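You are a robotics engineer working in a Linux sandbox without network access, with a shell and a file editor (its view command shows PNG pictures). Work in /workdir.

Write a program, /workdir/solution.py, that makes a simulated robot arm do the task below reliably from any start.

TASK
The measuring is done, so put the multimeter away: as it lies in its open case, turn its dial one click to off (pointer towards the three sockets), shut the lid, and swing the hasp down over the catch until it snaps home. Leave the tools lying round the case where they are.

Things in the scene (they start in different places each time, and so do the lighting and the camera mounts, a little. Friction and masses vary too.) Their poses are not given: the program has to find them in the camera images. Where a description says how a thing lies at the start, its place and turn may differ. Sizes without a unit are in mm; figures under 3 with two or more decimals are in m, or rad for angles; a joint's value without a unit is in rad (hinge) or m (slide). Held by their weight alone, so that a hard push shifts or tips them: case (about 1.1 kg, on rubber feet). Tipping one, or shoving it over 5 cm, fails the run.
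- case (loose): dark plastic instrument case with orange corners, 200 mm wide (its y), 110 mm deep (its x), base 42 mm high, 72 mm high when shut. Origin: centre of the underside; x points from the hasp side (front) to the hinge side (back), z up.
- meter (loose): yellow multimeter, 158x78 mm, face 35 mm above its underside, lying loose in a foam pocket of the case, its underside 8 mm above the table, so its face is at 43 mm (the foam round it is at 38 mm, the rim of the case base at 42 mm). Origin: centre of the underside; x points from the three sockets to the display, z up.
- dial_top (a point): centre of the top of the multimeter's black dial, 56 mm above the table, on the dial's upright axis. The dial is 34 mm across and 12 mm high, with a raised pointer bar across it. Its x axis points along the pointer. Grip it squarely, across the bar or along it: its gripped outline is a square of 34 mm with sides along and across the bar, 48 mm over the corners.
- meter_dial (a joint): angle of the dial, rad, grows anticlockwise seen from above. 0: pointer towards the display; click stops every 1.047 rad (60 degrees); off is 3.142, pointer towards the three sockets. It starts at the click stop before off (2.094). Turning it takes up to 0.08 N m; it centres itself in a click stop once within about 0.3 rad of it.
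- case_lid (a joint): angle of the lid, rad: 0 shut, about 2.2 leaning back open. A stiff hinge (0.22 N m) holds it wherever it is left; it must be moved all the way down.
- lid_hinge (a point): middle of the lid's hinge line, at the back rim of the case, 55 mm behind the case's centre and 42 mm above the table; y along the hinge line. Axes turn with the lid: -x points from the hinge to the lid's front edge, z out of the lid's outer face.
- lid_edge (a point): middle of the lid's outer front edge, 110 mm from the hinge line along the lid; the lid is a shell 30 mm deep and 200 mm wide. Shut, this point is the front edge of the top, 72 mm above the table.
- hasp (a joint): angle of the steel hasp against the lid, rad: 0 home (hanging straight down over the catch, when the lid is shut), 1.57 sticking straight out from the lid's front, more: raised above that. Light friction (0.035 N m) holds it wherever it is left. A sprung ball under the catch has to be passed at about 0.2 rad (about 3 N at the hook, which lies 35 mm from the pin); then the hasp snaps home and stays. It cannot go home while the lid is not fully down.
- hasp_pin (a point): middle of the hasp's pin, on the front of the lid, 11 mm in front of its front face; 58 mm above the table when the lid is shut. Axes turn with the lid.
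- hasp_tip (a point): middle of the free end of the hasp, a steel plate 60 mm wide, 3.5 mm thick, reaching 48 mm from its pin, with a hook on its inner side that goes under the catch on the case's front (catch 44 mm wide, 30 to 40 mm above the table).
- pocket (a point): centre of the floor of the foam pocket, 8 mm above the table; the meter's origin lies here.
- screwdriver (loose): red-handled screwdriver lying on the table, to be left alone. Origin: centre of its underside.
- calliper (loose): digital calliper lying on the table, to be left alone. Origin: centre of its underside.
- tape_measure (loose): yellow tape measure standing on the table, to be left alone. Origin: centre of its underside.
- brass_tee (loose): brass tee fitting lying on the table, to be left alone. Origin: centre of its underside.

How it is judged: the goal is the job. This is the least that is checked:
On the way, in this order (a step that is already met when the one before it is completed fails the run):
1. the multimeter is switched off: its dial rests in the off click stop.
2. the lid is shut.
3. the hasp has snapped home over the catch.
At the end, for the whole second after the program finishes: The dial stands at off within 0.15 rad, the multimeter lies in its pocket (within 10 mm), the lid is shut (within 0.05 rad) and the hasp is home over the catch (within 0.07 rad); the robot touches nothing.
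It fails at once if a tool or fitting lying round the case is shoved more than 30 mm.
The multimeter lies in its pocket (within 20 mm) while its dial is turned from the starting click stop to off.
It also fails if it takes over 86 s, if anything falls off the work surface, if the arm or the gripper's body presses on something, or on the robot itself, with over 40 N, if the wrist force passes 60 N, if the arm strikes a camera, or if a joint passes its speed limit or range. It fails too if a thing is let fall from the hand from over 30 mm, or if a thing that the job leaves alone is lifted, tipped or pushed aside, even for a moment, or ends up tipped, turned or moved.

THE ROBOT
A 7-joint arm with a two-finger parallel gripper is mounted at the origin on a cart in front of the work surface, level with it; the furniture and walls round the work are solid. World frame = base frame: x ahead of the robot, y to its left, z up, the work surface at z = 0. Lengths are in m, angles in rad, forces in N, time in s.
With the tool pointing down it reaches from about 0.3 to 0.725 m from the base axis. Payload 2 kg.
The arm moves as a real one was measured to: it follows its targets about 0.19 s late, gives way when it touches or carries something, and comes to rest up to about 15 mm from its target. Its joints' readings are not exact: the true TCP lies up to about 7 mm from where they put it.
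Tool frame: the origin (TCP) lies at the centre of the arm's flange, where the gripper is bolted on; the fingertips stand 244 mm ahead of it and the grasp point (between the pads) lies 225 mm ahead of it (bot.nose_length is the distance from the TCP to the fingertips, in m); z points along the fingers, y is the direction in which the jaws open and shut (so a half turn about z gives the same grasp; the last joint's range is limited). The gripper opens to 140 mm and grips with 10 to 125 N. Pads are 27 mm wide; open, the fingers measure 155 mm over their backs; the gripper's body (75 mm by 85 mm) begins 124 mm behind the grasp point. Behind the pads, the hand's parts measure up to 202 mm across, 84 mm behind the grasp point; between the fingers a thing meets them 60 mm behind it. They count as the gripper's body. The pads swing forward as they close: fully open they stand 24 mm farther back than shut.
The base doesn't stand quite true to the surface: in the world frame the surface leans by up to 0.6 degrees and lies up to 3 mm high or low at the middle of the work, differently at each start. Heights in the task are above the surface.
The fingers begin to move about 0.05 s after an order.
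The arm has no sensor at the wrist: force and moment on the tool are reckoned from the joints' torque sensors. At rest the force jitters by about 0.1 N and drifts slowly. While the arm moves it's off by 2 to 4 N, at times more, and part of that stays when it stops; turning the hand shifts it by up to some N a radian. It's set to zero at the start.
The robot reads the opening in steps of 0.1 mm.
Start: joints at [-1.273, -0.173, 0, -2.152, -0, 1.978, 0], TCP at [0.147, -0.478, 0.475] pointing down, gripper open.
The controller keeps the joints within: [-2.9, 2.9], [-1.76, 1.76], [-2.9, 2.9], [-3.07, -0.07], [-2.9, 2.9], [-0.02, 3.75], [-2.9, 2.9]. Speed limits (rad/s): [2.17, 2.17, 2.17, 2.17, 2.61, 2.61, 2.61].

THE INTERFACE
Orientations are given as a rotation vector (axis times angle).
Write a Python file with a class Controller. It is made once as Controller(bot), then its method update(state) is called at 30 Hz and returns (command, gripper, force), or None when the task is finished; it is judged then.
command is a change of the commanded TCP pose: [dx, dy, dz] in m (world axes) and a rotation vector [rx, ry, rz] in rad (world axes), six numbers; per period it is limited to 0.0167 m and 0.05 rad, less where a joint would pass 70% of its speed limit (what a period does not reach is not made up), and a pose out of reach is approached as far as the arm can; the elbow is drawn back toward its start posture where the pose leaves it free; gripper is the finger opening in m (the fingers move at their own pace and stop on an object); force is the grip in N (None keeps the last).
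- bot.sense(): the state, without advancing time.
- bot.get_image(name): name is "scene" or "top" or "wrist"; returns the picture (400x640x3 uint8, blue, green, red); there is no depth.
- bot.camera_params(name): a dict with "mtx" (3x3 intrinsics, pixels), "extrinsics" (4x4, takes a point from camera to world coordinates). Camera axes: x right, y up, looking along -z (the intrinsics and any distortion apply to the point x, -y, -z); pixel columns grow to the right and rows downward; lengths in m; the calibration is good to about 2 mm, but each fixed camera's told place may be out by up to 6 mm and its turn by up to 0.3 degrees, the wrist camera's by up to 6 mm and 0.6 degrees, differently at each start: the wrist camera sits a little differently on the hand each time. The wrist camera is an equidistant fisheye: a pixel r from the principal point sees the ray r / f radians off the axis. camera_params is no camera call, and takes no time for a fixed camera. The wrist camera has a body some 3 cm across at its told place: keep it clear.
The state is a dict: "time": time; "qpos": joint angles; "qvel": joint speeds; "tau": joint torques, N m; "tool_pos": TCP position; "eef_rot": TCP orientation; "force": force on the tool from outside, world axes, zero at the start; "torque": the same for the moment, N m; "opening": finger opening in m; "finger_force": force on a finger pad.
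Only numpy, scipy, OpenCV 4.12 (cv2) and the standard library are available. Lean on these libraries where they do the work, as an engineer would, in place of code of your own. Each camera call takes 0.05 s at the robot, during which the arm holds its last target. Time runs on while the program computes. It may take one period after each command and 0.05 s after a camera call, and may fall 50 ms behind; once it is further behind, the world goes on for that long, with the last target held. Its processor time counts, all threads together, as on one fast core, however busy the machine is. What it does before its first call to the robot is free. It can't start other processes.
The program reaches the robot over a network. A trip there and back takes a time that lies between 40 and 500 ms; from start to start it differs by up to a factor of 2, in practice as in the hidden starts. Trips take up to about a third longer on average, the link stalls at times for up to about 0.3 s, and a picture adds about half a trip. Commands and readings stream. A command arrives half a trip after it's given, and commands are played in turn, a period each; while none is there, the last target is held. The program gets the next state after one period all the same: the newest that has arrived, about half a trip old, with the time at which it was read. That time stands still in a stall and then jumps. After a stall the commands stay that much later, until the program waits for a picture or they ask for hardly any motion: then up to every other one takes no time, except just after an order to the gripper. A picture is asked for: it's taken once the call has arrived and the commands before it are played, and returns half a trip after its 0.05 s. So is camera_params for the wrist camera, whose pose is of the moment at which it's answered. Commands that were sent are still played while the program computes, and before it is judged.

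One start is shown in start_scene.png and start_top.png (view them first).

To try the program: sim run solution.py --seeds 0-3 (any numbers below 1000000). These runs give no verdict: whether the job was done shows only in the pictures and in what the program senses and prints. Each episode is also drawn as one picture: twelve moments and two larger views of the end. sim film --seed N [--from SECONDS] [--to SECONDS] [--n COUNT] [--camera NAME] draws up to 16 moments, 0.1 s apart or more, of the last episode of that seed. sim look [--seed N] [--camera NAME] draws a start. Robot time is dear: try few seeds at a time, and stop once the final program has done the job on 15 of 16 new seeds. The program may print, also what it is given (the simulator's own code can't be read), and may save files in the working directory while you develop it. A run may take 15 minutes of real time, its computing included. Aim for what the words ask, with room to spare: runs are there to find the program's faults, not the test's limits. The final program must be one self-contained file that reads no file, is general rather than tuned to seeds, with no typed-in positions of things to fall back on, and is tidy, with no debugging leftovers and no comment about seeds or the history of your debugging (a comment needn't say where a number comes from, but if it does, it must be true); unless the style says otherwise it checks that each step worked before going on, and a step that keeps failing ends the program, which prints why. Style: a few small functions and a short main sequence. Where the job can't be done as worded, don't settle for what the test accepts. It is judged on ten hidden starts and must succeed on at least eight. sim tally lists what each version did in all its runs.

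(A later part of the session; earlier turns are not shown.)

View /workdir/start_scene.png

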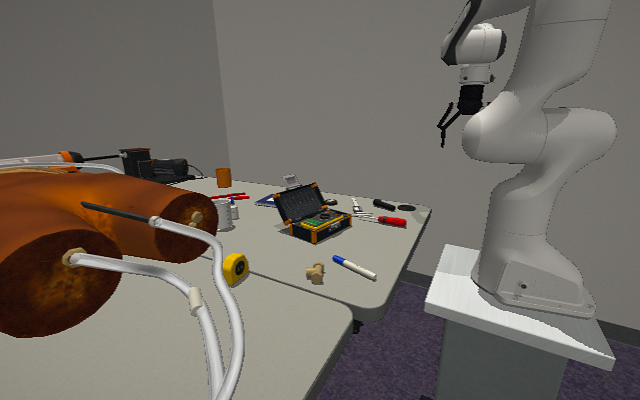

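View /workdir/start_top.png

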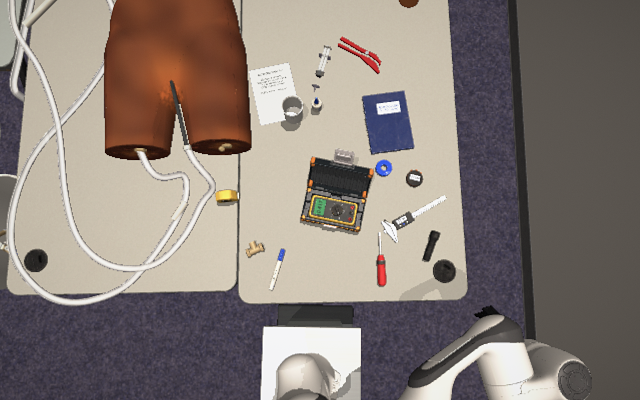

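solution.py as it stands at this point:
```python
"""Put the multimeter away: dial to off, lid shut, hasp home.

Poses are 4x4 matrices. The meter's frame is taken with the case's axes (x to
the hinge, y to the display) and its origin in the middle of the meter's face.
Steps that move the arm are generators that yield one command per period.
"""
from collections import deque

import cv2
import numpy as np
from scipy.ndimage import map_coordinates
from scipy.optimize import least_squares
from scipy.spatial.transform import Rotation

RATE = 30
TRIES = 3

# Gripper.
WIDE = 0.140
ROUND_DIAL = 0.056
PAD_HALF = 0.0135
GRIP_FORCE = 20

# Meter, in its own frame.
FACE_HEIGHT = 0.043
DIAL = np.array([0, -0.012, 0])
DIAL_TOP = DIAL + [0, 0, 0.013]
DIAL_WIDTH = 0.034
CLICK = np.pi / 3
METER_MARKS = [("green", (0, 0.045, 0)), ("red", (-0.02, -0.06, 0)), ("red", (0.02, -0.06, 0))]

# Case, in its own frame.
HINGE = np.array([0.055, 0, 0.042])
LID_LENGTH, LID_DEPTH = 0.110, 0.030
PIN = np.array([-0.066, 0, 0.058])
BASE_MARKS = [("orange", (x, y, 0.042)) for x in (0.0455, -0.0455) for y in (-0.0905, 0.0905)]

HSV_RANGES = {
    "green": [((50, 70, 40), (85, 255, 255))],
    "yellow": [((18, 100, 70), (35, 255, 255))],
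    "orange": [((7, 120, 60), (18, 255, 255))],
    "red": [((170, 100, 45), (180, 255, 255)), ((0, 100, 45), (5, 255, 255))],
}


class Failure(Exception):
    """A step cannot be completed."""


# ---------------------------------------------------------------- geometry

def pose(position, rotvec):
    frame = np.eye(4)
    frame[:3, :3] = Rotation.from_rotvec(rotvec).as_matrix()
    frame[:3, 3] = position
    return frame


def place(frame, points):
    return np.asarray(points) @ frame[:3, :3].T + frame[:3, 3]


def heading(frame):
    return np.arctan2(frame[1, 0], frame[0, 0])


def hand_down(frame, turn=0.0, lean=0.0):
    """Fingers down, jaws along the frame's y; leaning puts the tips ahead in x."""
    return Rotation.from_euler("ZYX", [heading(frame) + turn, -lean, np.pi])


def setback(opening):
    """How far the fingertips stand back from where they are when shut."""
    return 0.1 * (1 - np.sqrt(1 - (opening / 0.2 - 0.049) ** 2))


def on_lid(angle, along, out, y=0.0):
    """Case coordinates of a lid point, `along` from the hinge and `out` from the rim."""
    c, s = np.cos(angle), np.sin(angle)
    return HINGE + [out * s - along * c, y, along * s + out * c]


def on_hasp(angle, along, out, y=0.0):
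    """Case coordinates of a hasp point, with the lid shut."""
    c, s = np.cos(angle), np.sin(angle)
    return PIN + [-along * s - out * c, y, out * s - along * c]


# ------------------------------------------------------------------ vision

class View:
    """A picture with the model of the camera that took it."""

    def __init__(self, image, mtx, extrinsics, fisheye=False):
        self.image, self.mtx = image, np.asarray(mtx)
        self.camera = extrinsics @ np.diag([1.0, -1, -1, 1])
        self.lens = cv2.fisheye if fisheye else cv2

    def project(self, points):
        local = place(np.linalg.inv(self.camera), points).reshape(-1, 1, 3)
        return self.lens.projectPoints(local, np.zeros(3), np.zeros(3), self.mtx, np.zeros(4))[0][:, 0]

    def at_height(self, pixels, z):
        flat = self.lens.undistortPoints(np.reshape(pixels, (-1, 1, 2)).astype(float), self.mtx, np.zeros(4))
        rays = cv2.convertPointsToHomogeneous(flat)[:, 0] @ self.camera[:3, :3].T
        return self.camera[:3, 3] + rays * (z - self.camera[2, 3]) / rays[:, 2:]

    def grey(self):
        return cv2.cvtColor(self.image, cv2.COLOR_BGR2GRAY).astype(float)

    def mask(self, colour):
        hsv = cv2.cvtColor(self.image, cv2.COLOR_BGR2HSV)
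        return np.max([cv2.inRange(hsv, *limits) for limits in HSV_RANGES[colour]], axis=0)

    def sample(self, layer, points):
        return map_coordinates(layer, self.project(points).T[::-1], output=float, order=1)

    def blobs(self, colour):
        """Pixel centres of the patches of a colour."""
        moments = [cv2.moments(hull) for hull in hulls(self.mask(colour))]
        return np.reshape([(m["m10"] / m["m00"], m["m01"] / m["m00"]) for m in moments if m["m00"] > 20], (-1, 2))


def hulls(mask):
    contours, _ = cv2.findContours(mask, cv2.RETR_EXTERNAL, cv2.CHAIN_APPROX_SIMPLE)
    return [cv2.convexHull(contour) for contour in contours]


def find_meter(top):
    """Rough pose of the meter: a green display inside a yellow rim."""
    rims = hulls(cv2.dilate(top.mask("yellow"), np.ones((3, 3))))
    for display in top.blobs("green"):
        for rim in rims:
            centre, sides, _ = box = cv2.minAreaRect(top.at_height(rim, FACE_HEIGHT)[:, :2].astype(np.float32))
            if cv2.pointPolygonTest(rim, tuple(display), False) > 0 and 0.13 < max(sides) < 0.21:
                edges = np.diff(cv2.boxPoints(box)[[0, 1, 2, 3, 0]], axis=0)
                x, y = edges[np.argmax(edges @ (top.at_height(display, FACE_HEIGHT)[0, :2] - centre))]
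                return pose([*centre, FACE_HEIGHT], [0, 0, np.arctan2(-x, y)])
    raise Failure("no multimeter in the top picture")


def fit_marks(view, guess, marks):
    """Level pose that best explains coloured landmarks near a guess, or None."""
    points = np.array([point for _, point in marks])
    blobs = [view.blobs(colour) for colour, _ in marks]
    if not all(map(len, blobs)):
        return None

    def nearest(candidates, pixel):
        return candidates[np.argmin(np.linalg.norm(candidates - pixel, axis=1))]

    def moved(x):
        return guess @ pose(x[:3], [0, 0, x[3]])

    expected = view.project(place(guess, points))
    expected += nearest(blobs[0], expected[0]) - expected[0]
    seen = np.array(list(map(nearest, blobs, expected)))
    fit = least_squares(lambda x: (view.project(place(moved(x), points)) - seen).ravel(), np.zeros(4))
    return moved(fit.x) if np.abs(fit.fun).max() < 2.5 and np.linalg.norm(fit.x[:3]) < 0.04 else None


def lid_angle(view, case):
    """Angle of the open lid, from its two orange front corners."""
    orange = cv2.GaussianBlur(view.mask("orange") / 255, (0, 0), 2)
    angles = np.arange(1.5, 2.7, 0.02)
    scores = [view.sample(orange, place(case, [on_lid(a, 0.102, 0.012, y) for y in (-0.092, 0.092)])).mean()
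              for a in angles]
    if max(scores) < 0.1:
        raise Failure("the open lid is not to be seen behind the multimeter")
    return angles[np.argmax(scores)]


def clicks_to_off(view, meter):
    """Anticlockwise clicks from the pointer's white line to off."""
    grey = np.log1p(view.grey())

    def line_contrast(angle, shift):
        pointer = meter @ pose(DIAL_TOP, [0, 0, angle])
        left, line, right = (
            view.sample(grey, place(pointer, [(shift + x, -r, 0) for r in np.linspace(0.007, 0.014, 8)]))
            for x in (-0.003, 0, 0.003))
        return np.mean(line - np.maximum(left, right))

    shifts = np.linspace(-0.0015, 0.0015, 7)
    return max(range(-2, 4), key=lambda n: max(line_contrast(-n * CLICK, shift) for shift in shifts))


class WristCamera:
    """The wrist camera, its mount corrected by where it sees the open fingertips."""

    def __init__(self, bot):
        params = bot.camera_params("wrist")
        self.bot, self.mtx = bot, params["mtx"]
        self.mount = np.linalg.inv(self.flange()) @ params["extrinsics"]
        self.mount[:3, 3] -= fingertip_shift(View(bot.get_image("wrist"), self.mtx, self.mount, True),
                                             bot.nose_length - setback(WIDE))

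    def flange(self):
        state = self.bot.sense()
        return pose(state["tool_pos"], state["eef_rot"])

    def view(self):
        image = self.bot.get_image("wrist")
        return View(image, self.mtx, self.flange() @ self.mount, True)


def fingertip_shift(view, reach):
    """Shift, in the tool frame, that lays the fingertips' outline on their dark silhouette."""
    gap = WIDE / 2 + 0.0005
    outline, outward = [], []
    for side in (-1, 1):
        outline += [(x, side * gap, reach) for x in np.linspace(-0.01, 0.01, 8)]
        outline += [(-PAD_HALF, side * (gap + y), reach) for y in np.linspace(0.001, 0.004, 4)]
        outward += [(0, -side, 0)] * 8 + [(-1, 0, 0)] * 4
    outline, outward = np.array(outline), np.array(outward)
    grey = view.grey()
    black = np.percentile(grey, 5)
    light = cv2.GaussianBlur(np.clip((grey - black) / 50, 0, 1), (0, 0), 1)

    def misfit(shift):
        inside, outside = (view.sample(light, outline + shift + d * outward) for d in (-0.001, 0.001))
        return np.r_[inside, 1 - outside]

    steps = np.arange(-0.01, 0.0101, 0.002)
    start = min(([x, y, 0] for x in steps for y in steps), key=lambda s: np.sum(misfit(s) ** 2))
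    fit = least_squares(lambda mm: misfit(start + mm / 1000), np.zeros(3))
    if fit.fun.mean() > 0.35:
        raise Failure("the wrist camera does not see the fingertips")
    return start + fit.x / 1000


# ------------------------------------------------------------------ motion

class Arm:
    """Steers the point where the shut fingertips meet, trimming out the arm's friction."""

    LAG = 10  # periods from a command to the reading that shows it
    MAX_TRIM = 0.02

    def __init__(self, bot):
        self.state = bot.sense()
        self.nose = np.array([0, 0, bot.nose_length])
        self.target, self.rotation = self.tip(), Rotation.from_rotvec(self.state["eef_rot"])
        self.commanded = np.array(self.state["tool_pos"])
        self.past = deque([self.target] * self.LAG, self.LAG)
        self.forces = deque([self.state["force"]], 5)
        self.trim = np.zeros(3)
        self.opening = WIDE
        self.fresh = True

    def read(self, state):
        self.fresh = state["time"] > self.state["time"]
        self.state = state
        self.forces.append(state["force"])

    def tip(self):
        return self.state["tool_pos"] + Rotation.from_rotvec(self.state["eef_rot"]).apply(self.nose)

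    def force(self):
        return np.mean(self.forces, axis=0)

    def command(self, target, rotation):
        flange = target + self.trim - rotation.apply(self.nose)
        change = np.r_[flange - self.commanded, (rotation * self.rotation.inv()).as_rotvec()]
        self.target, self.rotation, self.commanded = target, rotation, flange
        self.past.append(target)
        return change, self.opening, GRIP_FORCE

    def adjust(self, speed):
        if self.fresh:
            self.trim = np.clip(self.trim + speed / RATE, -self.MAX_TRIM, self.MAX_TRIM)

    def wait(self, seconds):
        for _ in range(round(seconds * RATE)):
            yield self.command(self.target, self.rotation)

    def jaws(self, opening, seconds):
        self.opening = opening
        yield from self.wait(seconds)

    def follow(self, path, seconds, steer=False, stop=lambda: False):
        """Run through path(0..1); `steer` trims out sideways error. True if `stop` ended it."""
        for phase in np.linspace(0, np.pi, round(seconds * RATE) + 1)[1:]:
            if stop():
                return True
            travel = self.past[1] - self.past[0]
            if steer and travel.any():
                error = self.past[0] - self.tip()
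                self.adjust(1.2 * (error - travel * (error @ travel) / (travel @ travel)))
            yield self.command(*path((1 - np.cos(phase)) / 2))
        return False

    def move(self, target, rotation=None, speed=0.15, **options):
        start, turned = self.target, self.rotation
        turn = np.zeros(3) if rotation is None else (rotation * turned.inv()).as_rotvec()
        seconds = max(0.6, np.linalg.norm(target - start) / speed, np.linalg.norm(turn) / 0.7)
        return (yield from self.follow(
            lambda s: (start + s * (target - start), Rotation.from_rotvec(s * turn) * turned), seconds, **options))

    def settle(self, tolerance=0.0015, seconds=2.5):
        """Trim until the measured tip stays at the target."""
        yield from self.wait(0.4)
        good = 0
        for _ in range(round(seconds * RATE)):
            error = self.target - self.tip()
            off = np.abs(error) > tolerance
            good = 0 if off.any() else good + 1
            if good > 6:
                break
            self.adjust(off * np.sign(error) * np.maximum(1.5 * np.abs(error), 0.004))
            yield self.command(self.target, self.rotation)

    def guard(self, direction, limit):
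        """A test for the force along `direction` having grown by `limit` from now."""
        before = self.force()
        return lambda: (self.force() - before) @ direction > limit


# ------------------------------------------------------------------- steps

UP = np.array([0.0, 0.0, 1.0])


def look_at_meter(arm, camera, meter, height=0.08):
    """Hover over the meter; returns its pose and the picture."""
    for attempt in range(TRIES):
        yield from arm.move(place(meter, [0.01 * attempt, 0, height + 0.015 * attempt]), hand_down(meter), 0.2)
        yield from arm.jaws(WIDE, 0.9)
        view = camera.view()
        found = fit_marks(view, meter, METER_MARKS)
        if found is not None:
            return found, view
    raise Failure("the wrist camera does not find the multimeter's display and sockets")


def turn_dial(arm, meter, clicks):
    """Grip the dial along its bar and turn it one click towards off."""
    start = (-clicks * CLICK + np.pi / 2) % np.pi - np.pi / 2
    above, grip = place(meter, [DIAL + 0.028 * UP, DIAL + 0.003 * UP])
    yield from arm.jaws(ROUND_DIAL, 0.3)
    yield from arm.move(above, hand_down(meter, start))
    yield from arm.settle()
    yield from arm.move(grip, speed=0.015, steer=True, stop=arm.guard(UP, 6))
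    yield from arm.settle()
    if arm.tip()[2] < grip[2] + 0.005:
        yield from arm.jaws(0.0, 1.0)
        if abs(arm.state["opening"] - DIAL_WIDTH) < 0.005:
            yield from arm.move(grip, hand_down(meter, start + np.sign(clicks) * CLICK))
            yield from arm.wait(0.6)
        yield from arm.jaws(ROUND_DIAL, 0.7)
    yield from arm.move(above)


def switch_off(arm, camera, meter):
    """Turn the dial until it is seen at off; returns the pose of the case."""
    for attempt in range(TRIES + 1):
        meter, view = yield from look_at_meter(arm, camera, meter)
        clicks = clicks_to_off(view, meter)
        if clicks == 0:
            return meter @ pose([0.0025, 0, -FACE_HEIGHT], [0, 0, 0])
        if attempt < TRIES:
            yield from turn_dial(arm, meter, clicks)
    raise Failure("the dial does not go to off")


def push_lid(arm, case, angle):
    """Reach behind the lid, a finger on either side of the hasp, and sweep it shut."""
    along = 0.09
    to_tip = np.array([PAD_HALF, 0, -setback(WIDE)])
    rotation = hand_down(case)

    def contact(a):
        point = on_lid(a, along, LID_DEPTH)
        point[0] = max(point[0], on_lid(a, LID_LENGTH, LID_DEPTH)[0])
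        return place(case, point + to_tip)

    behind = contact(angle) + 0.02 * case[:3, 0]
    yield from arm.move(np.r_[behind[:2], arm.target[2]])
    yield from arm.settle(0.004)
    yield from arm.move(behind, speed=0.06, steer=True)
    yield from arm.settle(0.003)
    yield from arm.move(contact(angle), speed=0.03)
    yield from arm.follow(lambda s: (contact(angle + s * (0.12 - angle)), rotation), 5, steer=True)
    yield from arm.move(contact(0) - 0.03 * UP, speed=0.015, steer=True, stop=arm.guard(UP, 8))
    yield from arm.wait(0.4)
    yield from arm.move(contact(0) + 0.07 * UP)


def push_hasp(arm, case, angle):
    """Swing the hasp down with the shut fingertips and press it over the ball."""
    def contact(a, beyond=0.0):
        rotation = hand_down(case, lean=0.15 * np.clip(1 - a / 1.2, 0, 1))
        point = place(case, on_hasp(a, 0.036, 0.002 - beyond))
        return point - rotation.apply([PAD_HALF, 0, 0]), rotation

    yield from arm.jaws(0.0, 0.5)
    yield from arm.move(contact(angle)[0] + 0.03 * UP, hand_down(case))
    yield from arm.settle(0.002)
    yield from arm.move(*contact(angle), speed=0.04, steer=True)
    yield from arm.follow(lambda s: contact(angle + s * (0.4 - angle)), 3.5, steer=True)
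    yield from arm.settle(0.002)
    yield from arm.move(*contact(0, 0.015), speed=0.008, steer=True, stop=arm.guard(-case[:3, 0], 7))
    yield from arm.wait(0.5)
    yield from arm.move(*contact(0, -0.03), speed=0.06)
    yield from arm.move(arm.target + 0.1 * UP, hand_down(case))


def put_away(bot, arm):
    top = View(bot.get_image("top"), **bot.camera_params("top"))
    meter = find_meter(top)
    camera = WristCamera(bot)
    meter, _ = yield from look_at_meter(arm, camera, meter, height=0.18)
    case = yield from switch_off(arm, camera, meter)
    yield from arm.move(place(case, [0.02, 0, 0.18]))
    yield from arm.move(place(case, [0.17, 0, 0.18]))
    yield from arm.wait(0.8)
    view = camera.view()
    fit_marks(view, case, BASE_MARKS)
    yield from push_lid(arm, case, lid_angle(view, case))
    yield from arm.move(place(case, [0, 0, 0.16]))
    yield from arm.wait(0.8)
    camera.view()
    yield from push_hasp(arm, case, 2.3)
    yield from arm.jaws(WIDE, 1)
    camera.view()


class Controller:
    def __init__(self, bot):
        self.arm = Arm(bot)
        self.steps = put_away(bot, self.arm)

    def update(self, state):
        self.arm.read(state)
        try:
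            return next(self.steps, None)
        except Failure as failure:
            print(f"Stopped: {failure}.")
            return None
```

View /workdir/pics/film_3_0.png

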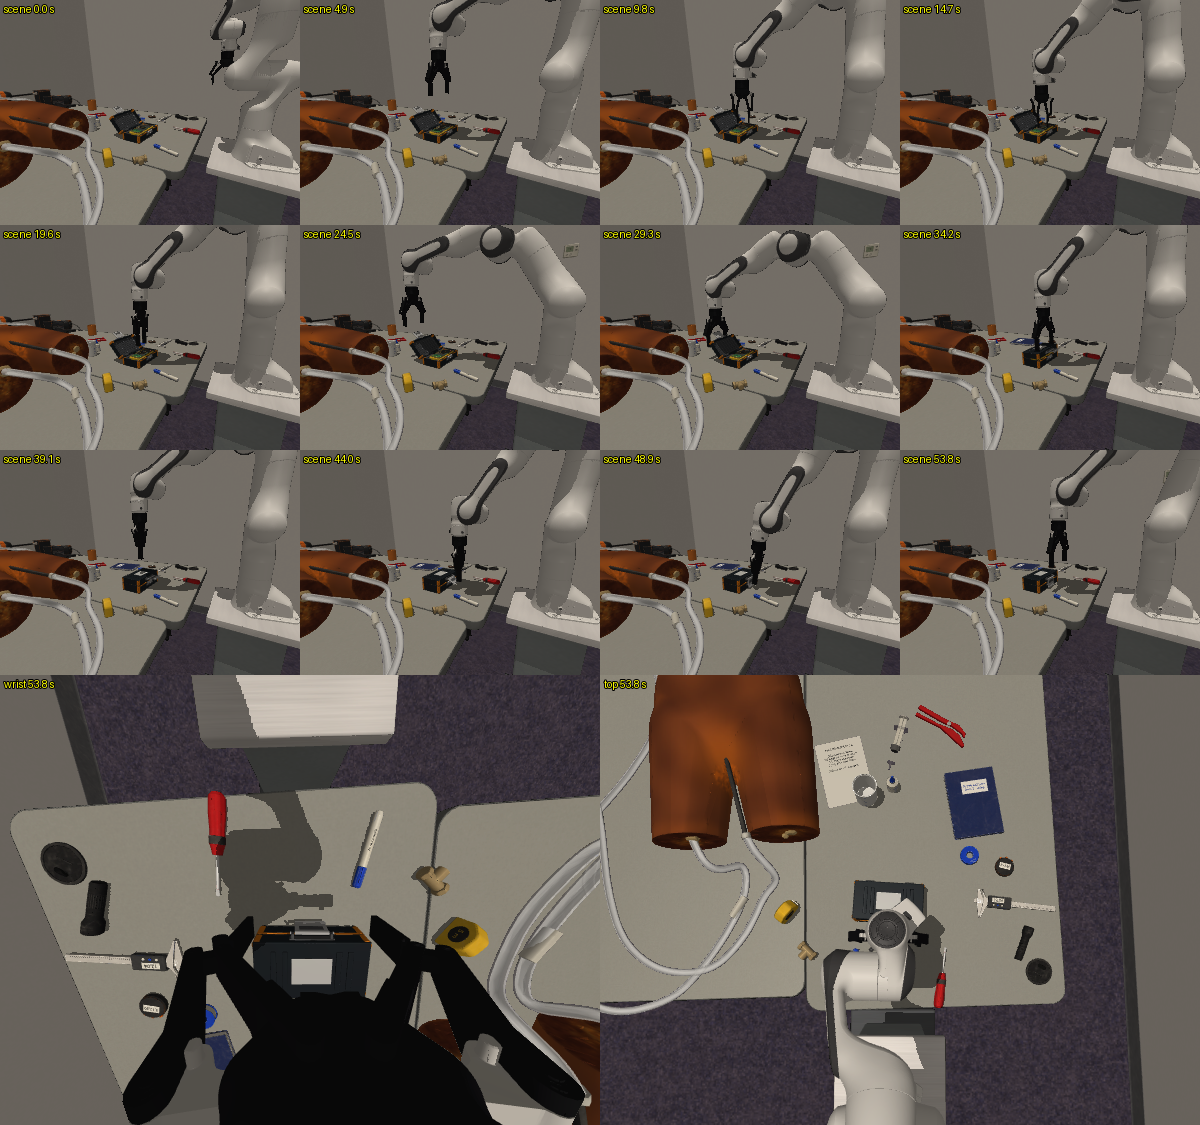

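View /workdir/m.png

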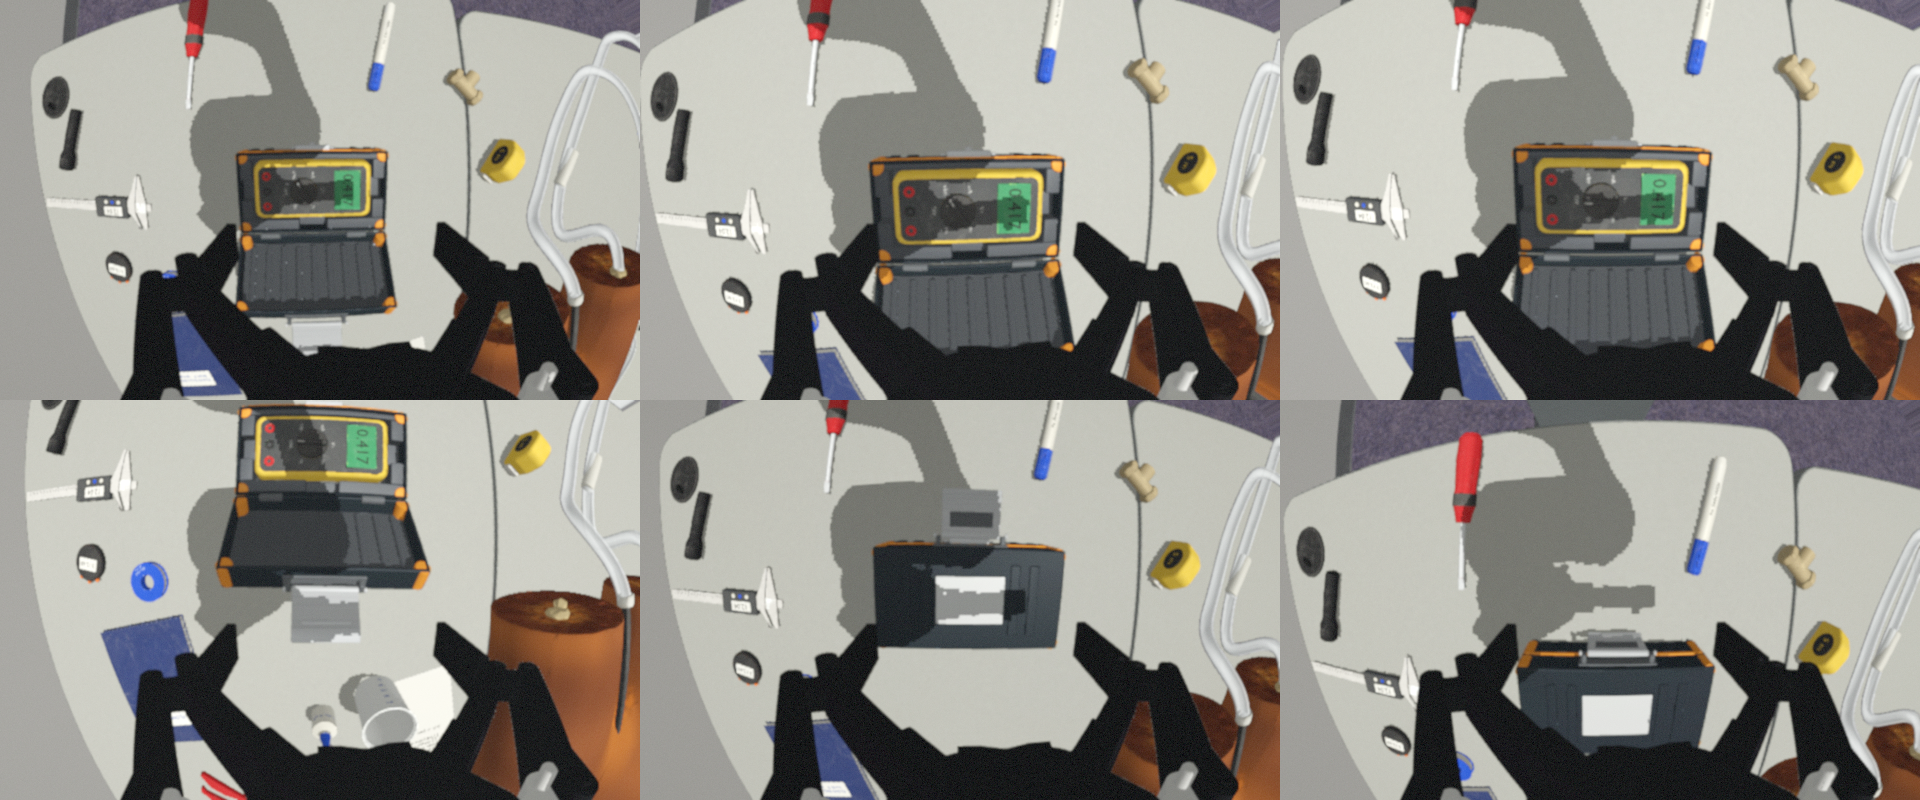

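```bash
cd /workdir; python3 - <<'E'
s=open('solution.py').read()
def between(a,b,new):
    global s
    i=s.index(a);j=s.index(b,i);s=s[:i]+new+s[j:]
between('BASE_MARKS =','\nHSV_RANGES','POCKET_FACE = np.array([-0.0025, 0, FACE_HEIGHT])\n')
s=s.replace('LID_LENGTH, LID_DEPTH = 0.110, 0.030','LID_LENGTH, LID_WIDTH, LID_DEPTH = 0.110, 0.200, 0.030')
s=s.replace('import least_squares','import brute, least_squares')
s=s.replace('''def on_hasp(angle, along, out, y=0.0):''','def on_hasp(angle, along, out):').replace('[-along * s - out * c, y,','[-along * s - out * c, 0,')
s=s.replace('(0, 0), 2)\n    angles','(0, 0), 3)\n    angles').replace('on_lid(a, 0.102, 0.012, y)','on_lid(a, 0.107, 0.012, y)')
s=s.replace('range(-2, 4)','(-1, 0, 1)')
s=s.replace('UP = np.array([0.0, 0.0, 1.0])\n\n\n','').replace('TRIES = 3\n','TRIES = 3\nUP = np.array([0.0, 0.0, 1.0])\n')
s=s.replace('''class WristCamera:''','''def find_shut_case(view, guess):
    """Pose of the shut case, from the dark outline of its lid seen from straight above."""
    outline, outward = [], []
    for side in (-1, 1):
        outline += [(side * LID_LENGTH / 2, y) for y in np.linspace(-0.085, 0.085, 35) if abs(y) > 0.042]
        outward += [(side, 0, 0)] * (len(outline) - len(outward))
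        outline += [(x, side * LID_WIDTH / 2) for x in np.linspace(-0.04, 0.04, 17)]
        outward += [(0, side, 0)] * (len(outline) - len(outward))
    outline, outward = np.insert(outline, 2, HINGE[2] + LID_DEPTH, axis=1), np.array(outward)
    light = cv2.GaussianBlur(np.clip((view.grey() - 60) / 60, 0, 1), (0, 0), 2)

    def moved(mm):
        return guess @ pose([mm[0] / 1000, mm[1] / 1000, 0], [0, 0, mm[2] / 100])

    def misfit(mm):
        frame = moved(mm)
        inside, outside = (view.sample(light, place(frame, outline + d * outward)) for d in (-0.002, 0.002))
        return np.r_[inside, 1 - outside]

    fit = least_squares(misfit, brute(lambda mm: misfit(mm).sum(), [(-18, 18)] * 3, Ns=7, finish=None))
    if fit.fun.mean() > 0.35:
        raise Failure("the shut case is not to be seen where it stood")
    return moved(fit.x)


class WristCamera:''')
between('def look_at_meter','class Controller','''def look_at_meter(arm, camera, meter, height=HOVER):
    """Hover over the meter with open jaws; returns its pose and the picture."""
    for attempt in range(TRIES):
        yield from arm.move(place(meter, [0.01 * attempt, 0, height + 0.03 * attempt]), hand_down(meter), 0.18)
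        yield from arm.jaws(WIDE, 1.0)
        view = camera.view()
        found = fit_marks(view, meter, METER_MARKS)
        if found is not None:
            return found, view
    raise Failure("the wrist camera does not find the multimeter's display and sockets")


def turn_dial(arm, meter, clicks):
    """Grip the dial along its bar and turn it to off; a poor grip is let go unturned."""
    above, grip = place(meter, [DIAL + HOVER * UP, DIAL + 0.004 * UP])
    yield from arm.jaws(ROUND_DIAL, 0.3)
    yield from arm.move(above, hand_down(meter, -clicks * CLICK))
    yield from arm.settle(0.004)
    blocked = yield from arm.move(grip, speed=0.012, steer=True, stop=arm.guard(UP, 6))
    if not blocked:
        yield from arm.settle(0.0015)
    if arm.tip()[2] < grip[2] + 0.005:
        yield from arm.jaws(0.0, 1.0)
        if abs(arm.state["opening"] - DIAL_WIDTH) < 0.005:
            yield from arm.move(grip, hand_down(meter))
            yield from arm.wait(0.5)
        yield from arm.jaws(ROUND_DIAL, 0.6)
    yield from arm.move(above)


def switch_off(arm, camera, meter):
    """Turn the dial until its pointer is seen at off; returns the meter's pose."""
    meter, _ = yield from look_at_meter(arm, camera, meter)
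    clicks = 1
    for _ in range(TRIES):
        yield from turn_dial(arm, meter, clicks)
        meter, view = yield from look_at_meter(arm, camera, meter)
        clicks = clicks_to_off(view, meter)
        if clicks == 0:
            return meter
    raise Failure("the dial does not go to off")


def sweep_lid(arm, case, angle):
    """Push the lid over from behind, a finger on either side of the hasp. True if it felt shut."""
    rotation = hand_down(case)

    def contact(a):
        point = on_lid(a, 0.09, LID_DEPTH)
        # While the lid leans back, its edge bears on the sides of the fingers.
        point[0] = max(point[0], on_lid(a, LID_LENGTH, LID_DEPTH)[0])
        return place(case, point + [PAD_HALF, 0, -setback(WIDE)])

    behind = contact(angle) + 0.02 * case[:3, 0]
    yield from arm.move(np.r_[behind[:2], arm.target[2]])
    yield from arm.settle(0.005)
    if (yield from arm.move(behind, speed=0.06, steer=True, stop=arm.guard(UP, 8))):
        return False
    yield from arm.move(contact(angle), speed=0.03)
    yield from arm.follow(lambda s: (contact(angle + s * (0.1 - angle)), rotation), 5, steer=True)
    pressed = yield from arm.move(contact(0) - 0.035 * UP, speed=0.012, stop=arm.guard(UP, 6))
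    return pressed and abs(arm.tip()[2] - contact(0)[2]) < 0.005


def shut_lid(arm, camera, case):
    """Shut the lid; returns the pose of the shut case."""
    yield from arm.rise(OVER_LID)
    yield from arm.move(place(case, [0.16, 0, OVER_LID]))
    yield from arm.wait(0.7)
    angle = lid_angle(camera.view(), case)
    for _ in range(TRIES):
        if (yield from sweep_lid(arm, case, angle)):
            yield from arm.rise(0.09)
            yield from arm.move(place(case, [-camera.mount[0, 3], 0, 0.1]))
            yield from arm.wait(0.7)
            return find_shut_case(camera.view(), case)
        yield from arm.rise(OVER_LID)
    raise Failure("the lid does not go all the way down")


def sweep_hasp(arm, case, force):
    """Swing the hasp down with the shut fingertips and press it in. True if it went home."""
    raised = 2.3
    inward = case[:3, 0]

    def contact(a, beyond=0.0):
        # The hand leans as the hasp comes down, so that only the tips bear on it.
        rotation = hand_down(case, lean=0.15 * np.clip(1 - a / 1.2, 0, 1))
        point = place(case, on_hasp(a, 0.036, 0.002 - beyond))
        return point - rotation.apply([PAD_HALF, 0, 0]), rotation

    yield from arm.move(np.r_[contact(raised)[0][:2], OVER_HASP], hand_down(case))
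    yield from arm.settle(0.003)
    yield from arm.move(*contact(raised), speed=0.04, steer=True)
    yield from arm.follow(lambda s: contact(raised + s * (0.4 - raised)), 3.5, steer=True)
    yield from arm.settle(0.003)
    yield from arm.move(*contact(0, 0.0045 * force), speed=0.008, stop=arm.guard(-inward, force))
    yield from arm.wait(0.5)
    short = (contact(0)[0] - arm.tip()) @ inward
    yield from arm.move(contact(0, -0.025)[0] + 0.01 * UP, speed=0.06)
    return short < 0.002


def fasten_hasp(arm, case):
    yield from arm.rise(OVER_HASP)
    yield from arm.jaws(0.0, 0.3)
    for attempt in range(TRIES):
        home = yield from sweep_hasp(arm, case, force=5 + attempt)
        yield from arm.rise(OVER_HASP, hand_down(case))
        if home:
            return
    raise Failure("the hasp does not snap home")


def put_away(bot, arm):
    params = bot.camera_params("top")
    meter = find_meter(View(bot.get_image("top"), params["mtx"], params["extrinsics"]))
    camera = WristCamera(bot)
    meter, _ = yield from look_at_meter(arm, camera, meter, height=0.16)
    meter = yield from switch_off(arm, camera, meter)
    case = yield from shut_lid(arm, camera, meter @ pose(-POCKET_FACE, [0, 0, 0]))
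    yield from fasten_hasp(arm, case)
    yield from arm.wait(0.5)
    print("Done: dial off, lid shut, hasp home.")


''')
s=s.replace('''    def settle(self, tolerance=0.0015,''','''    def rise(self, height, rotation=None):
        yield from self.move(np.r_[self.target[:2], height], rotation)

    def settle(self, tolerance,''')
s=s.replace('''
HSV_RANGES''','''
# Heights at which the shut fingertips travel.
HOVER = 0.032  # over the meter's face
OVER_LID = 0.18
OVER_HASP = 0.13

HSV_RANGES''',1)
open('solution.py','w').write(s)
E
cat > an.py <<'E'
import pickle,sys,cv2,numpy as np
from solution import *
np.set_printoptions(precision=1,suppress=True,linewidth=200,floatmode='fixed')
rows=[]
for fn in sys.argv[1:]:
    L=pickle.load(open(fn,'rb'));log=L['log']
    def seg(name):
        S=[l for l in log if any(a==name for a,_ in l[4])]
        if not S:return None
        return np.array([(l[2]-l[5][:3,3])@l[5][:3,:3]*1e3 for l in S]),cv2.blur(np.array([l[0]['force']@l[5][:3,:3] for l in S]),(1,5)),np.array([l[0]['opening']*1e3 for l in S]),np.array([(l[1]-l[5][:3,3])@l[5][:3,:3]*1e3 for l in S])
    q=np.array([l[0]['qpos'] for l in log]);o=[fn,'T %.0f q4 %.2f %.2f'%(log[-1][0]['time'],q[:,3].min(),q[:,3].max())]
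    plot=np.full((260,300,3),255,'u1')
    d=seg('turn_dial')
    if d:
        g=np.where(d[2]<40)[0]
        if len(g):o+=['dial',d[0][g[0]]+[0,12,0],d[0][g[-1]]+[0,12,0],'op %.1f'%np.median(d[2][g])]
    d=seg('sweep_lid')
    if d:o+=['lid dz %.1f Fx %.1f'%(d[0][-1,2]-47.9,d[1][:,0].max()-d[1][20:50,0].mean())]
    d=seg('sweep_hasp')
    if d:
        k=d[3][:,2]<27;e=np.where(k)[0][d[3][k,0].argmax()]+14;k[e:]=False;x=d[0][k,0];F=-(d[1][k,0]-d[1][k,0][:20].mean())
        o+=['hasp',d[0][e-1]+[81.35,0,0],'F %.1f'%F.max()]
        for f in range(0,8):cv2.line(plot,(0,220-f*28),(300,220-f*28),(220,220,220))
        cv2.line(plot,(186,0),(186,260),(0,160,0))
        cv2.polylines(plot,[np.c_[(x+100)*10,220-F*28].astype('i4')],False,(0,0,200))
    cv2.putText(plot,fn[2:],(0,15),0,.5,(0,0,0))
    print(*o);tiles=[]
    def rect(v,fr,hx,hy):
        gx,gy=np.mgrid[-hx:hx:260j,-hy:hy:int(260*hy/hx)*1j]
        im=cv2.remap(v.image,v.project(place(fr,np.c_[gx.ravel(),gy.ravel(),0*gx.ravel()])).reshape(*gx.shape,2).astype('f'),None,cv2.INTER_CUBIC);return (255*(im/255)**.7).astype('u1')
    for name,t,vi,a,r in L['calls']:
        v=View(*L['views'][vi])
        if name=='clicks_to_off':tiles.append(rect(v,a[0]@pose(DIAL_TOP,[0,0,0]),.035,.06))
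        if name=='lid_angle':
            im=v.image.copy()
            for u in v.project(place(a[0],[on_lid(r,.11,b,y) for b in(0,.03) for y in(-.1,.1)])):cv2.circle(im,tuple(u.round().astype(int)),2,(255,0,255),-1)
            tiles.append(im[30:290,170:480])
        if name=='find_shut_case':
            im=v.image.copy()
            for u in v.project(place(r,[(x,y,.072) for x in(-.055,.055) for y in(-.1,.1)])):cv2.circle(im,tuple(u.round().astype(int)),2,(255,0,255),-1)
            tiles.append(im[:260,170:500])
    rows.append(np.hstack([plot]+tiles))
w=max(r.shape[1] for r in rows);cv2.imwrite('m.png',np.vstack([np.pad(r,((0,0),(0,w-r.shape[1]),(0,0))) for r in rows]))
E
cat > run.sh <<'E'
cat solution.py hook.py > dev.py; sim run dev.py --seeds $1 | tee out_$1.txt; python3 an.py $(grep -o 'd/r_.*pkl' out_$1.txt)
E
sh run.sh 1-4
```

View /workdir/m.png

```text
seed 1: ran (55.84 s)
  peaks (forces smoothed over 0.04 s; joint_speed as a share of its limit): {'wrist_N': 10.81, 'joint_speed': 0.43}
  printed:
    0.0 find_meter (array([529.2,  -1.8,  43. ]), 0.081)
    0.0 fingertip_shift [ 2.9  3.6 -3.2]
    4.9 fit_marks ((array([536.6, -19.2,  43.4]), 0.212), 'rel', (array([  5.9, -18. ,   0.4]), 0.131))
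    6.8 fit_marks ((array([536.2, -14.8,  41.6]), 0.226), 'rel', (array([ 0.6,  4.4, -1.8]), 0.014))
    19.4 fit_marks ((array([536.4, -13.9,  41.8]), 0.241), 'rel', (array([0.4, 0.9, 0.2]), 0.015))
    19.4 clicks_to_off 0
    22.1 lid_angle 2.3200000000000007
    Done: dial off, lid shut, hasp home.
    d/r_5291_-18.pkl
seed 2: ran (53.02 s)
  peaks (forces smoothed over 0.04 s; joint_speed as a share of its limit): {'wrist_N': 9.1, 'joint_speed': 0.45}
  printed:
    0.0 find_meter (array([522.9, -45.4,  43. ]), -0.139)
    0.0 fingertip_shift [ 5.6 -1.3 -0.4]
    4.6 fit_marks ((array([523.4, -57.8,  43.1]), -0.124), 'rel', (array([  2.2, -12.2,   0.1]), 0.015))
    6.6 fit_marks ((array([524. , -54. ,  42.7]), -0.114), 'rel', (array([ 0.1,  3.9, -0.4]), 0.01))
    19.4 fit_marks ((array([525.2, -52.9,  41.9]), -0.109), 'rel', (array([ 1.1,  1.2, -0.8]), 0.005))
    19.4 clicks_to_off 0
    22.2 lid_angle 2.440000000000001
    Done: dial off, lid shut, hasp home.
    d/r_5229_-454.pkl
seed 3: ran (50.98 s, 0.05 s of it while the program computed)
  peaks (forces smoothed over 0.04 s; joint_speed as a share of its limit): {'wrist_N': 14.04, 'joint_speed': 0.44}
  printed:
    0.0 find_meter (array([416.3, -53.2,  43. ]), 0.245)
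    0.0 fingertip_shift [ 0.5 -0.  -3.8]
    4.2 fit_marks ((array([416.7, -59.3,  41.4]), 0.262), 'rel', (array([-1.1, -5.9, -1.6]), 0.018))
    6.0 fit_marks ((array([417.9, -53.9,  39.4]), 0.274), 'rel', (array([ 2.5,  4.9, -2.1]), 0.012))
    18.6 fit_marks ((array([418.6, -55.1,  39.1]), 0.272), 'rel', (array([ 0.4, -1.4, -0.2]), -0.002))
    18.6 clicks_to_off 0
    21.3 lid_angle 2.1400000000000006
    Done: dial off, lid shut, hasp home.
    d/r_4163_-532.pkl
seed 4: ran (60.71 s)
  peaks (forces smoothed over 0.04 s; joint_speed as a share of its limit): {'wrist_N': 12.15, 'joint_speed': 0.41}
  printed:
    0.0 find_meter (array([471.2, -19.9,  43. ]), 0.399)
    0.0 fingertip_shift [-0.4 -0.4  2.8]
    4.5 fit_marks ((array([485.1, -29.8,  46.6]), 0.434), 'rel', (array([  8.9, -14.6,   3.6]), 0.035))
    6.5 fit_marks ((array([485.7, -25.3,  45.5]), 0.44), 'rel', (array([ 2.5,  3.9, -1.1]), 0.007))
    19.9 fit_marks ((array([485.7, -27. ,  45.1]), 0.446), 'rel', (array([-0.7, -1.5, -0.4]), 0.006))
    19.9 clicks_to_off 0
    22.5 lid_angle 2.2400000000000007
    Stopped: the lid does not go all the way down.
    d/r_4712_-198.pkl
seed 1 drawn, picture: /workdir/pics/film_7_1.png
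seed 2 drawn, picture: /workdir/pics/film_7_2.png
seed 3 drawn, picture: /workdir/pics/film_7_3.png
seed 4 drawn, picture: /workdir/pics/film_7_4.png
4 run
d/r_5291_-18.pkl T 54 q4 -2.72 -1.27 dial [ 1.0 -0.3  4.0] [2.9 2.6 4.3] op 32.8 lid dz 4.3 Fx 5.4 hasp [ 1.9 -1.6 20.2] F 6.3
d/r_5229_-454.pkl T 52 q4 -2.78 -1.28 dial [ 0.5 -0.0  4.1] [2.8 2.0 4.7] op 32.8 lid dz 3.6 Fx 6.6 hasp [ 2.3  1.8 20.2] F 5.0
d/r_4163_-532.pkl T 50 q4 -3.04 -1.96 dial [ 0.0 -0.4  3.8] [ 2.1 -0.1  4.2] op 32.7 lid dz 4.5 Fx 4.9 hasp [ 5.3  4.6 19.6] F 7.3
d/r_4712_-198.pkl T 59 q4 -2.47 -1.67 dial [ 0.2 -0.7  4.5] [1.5 0.0 4.9] op 32.8 lid dz 5.2 Fx 6.7
```

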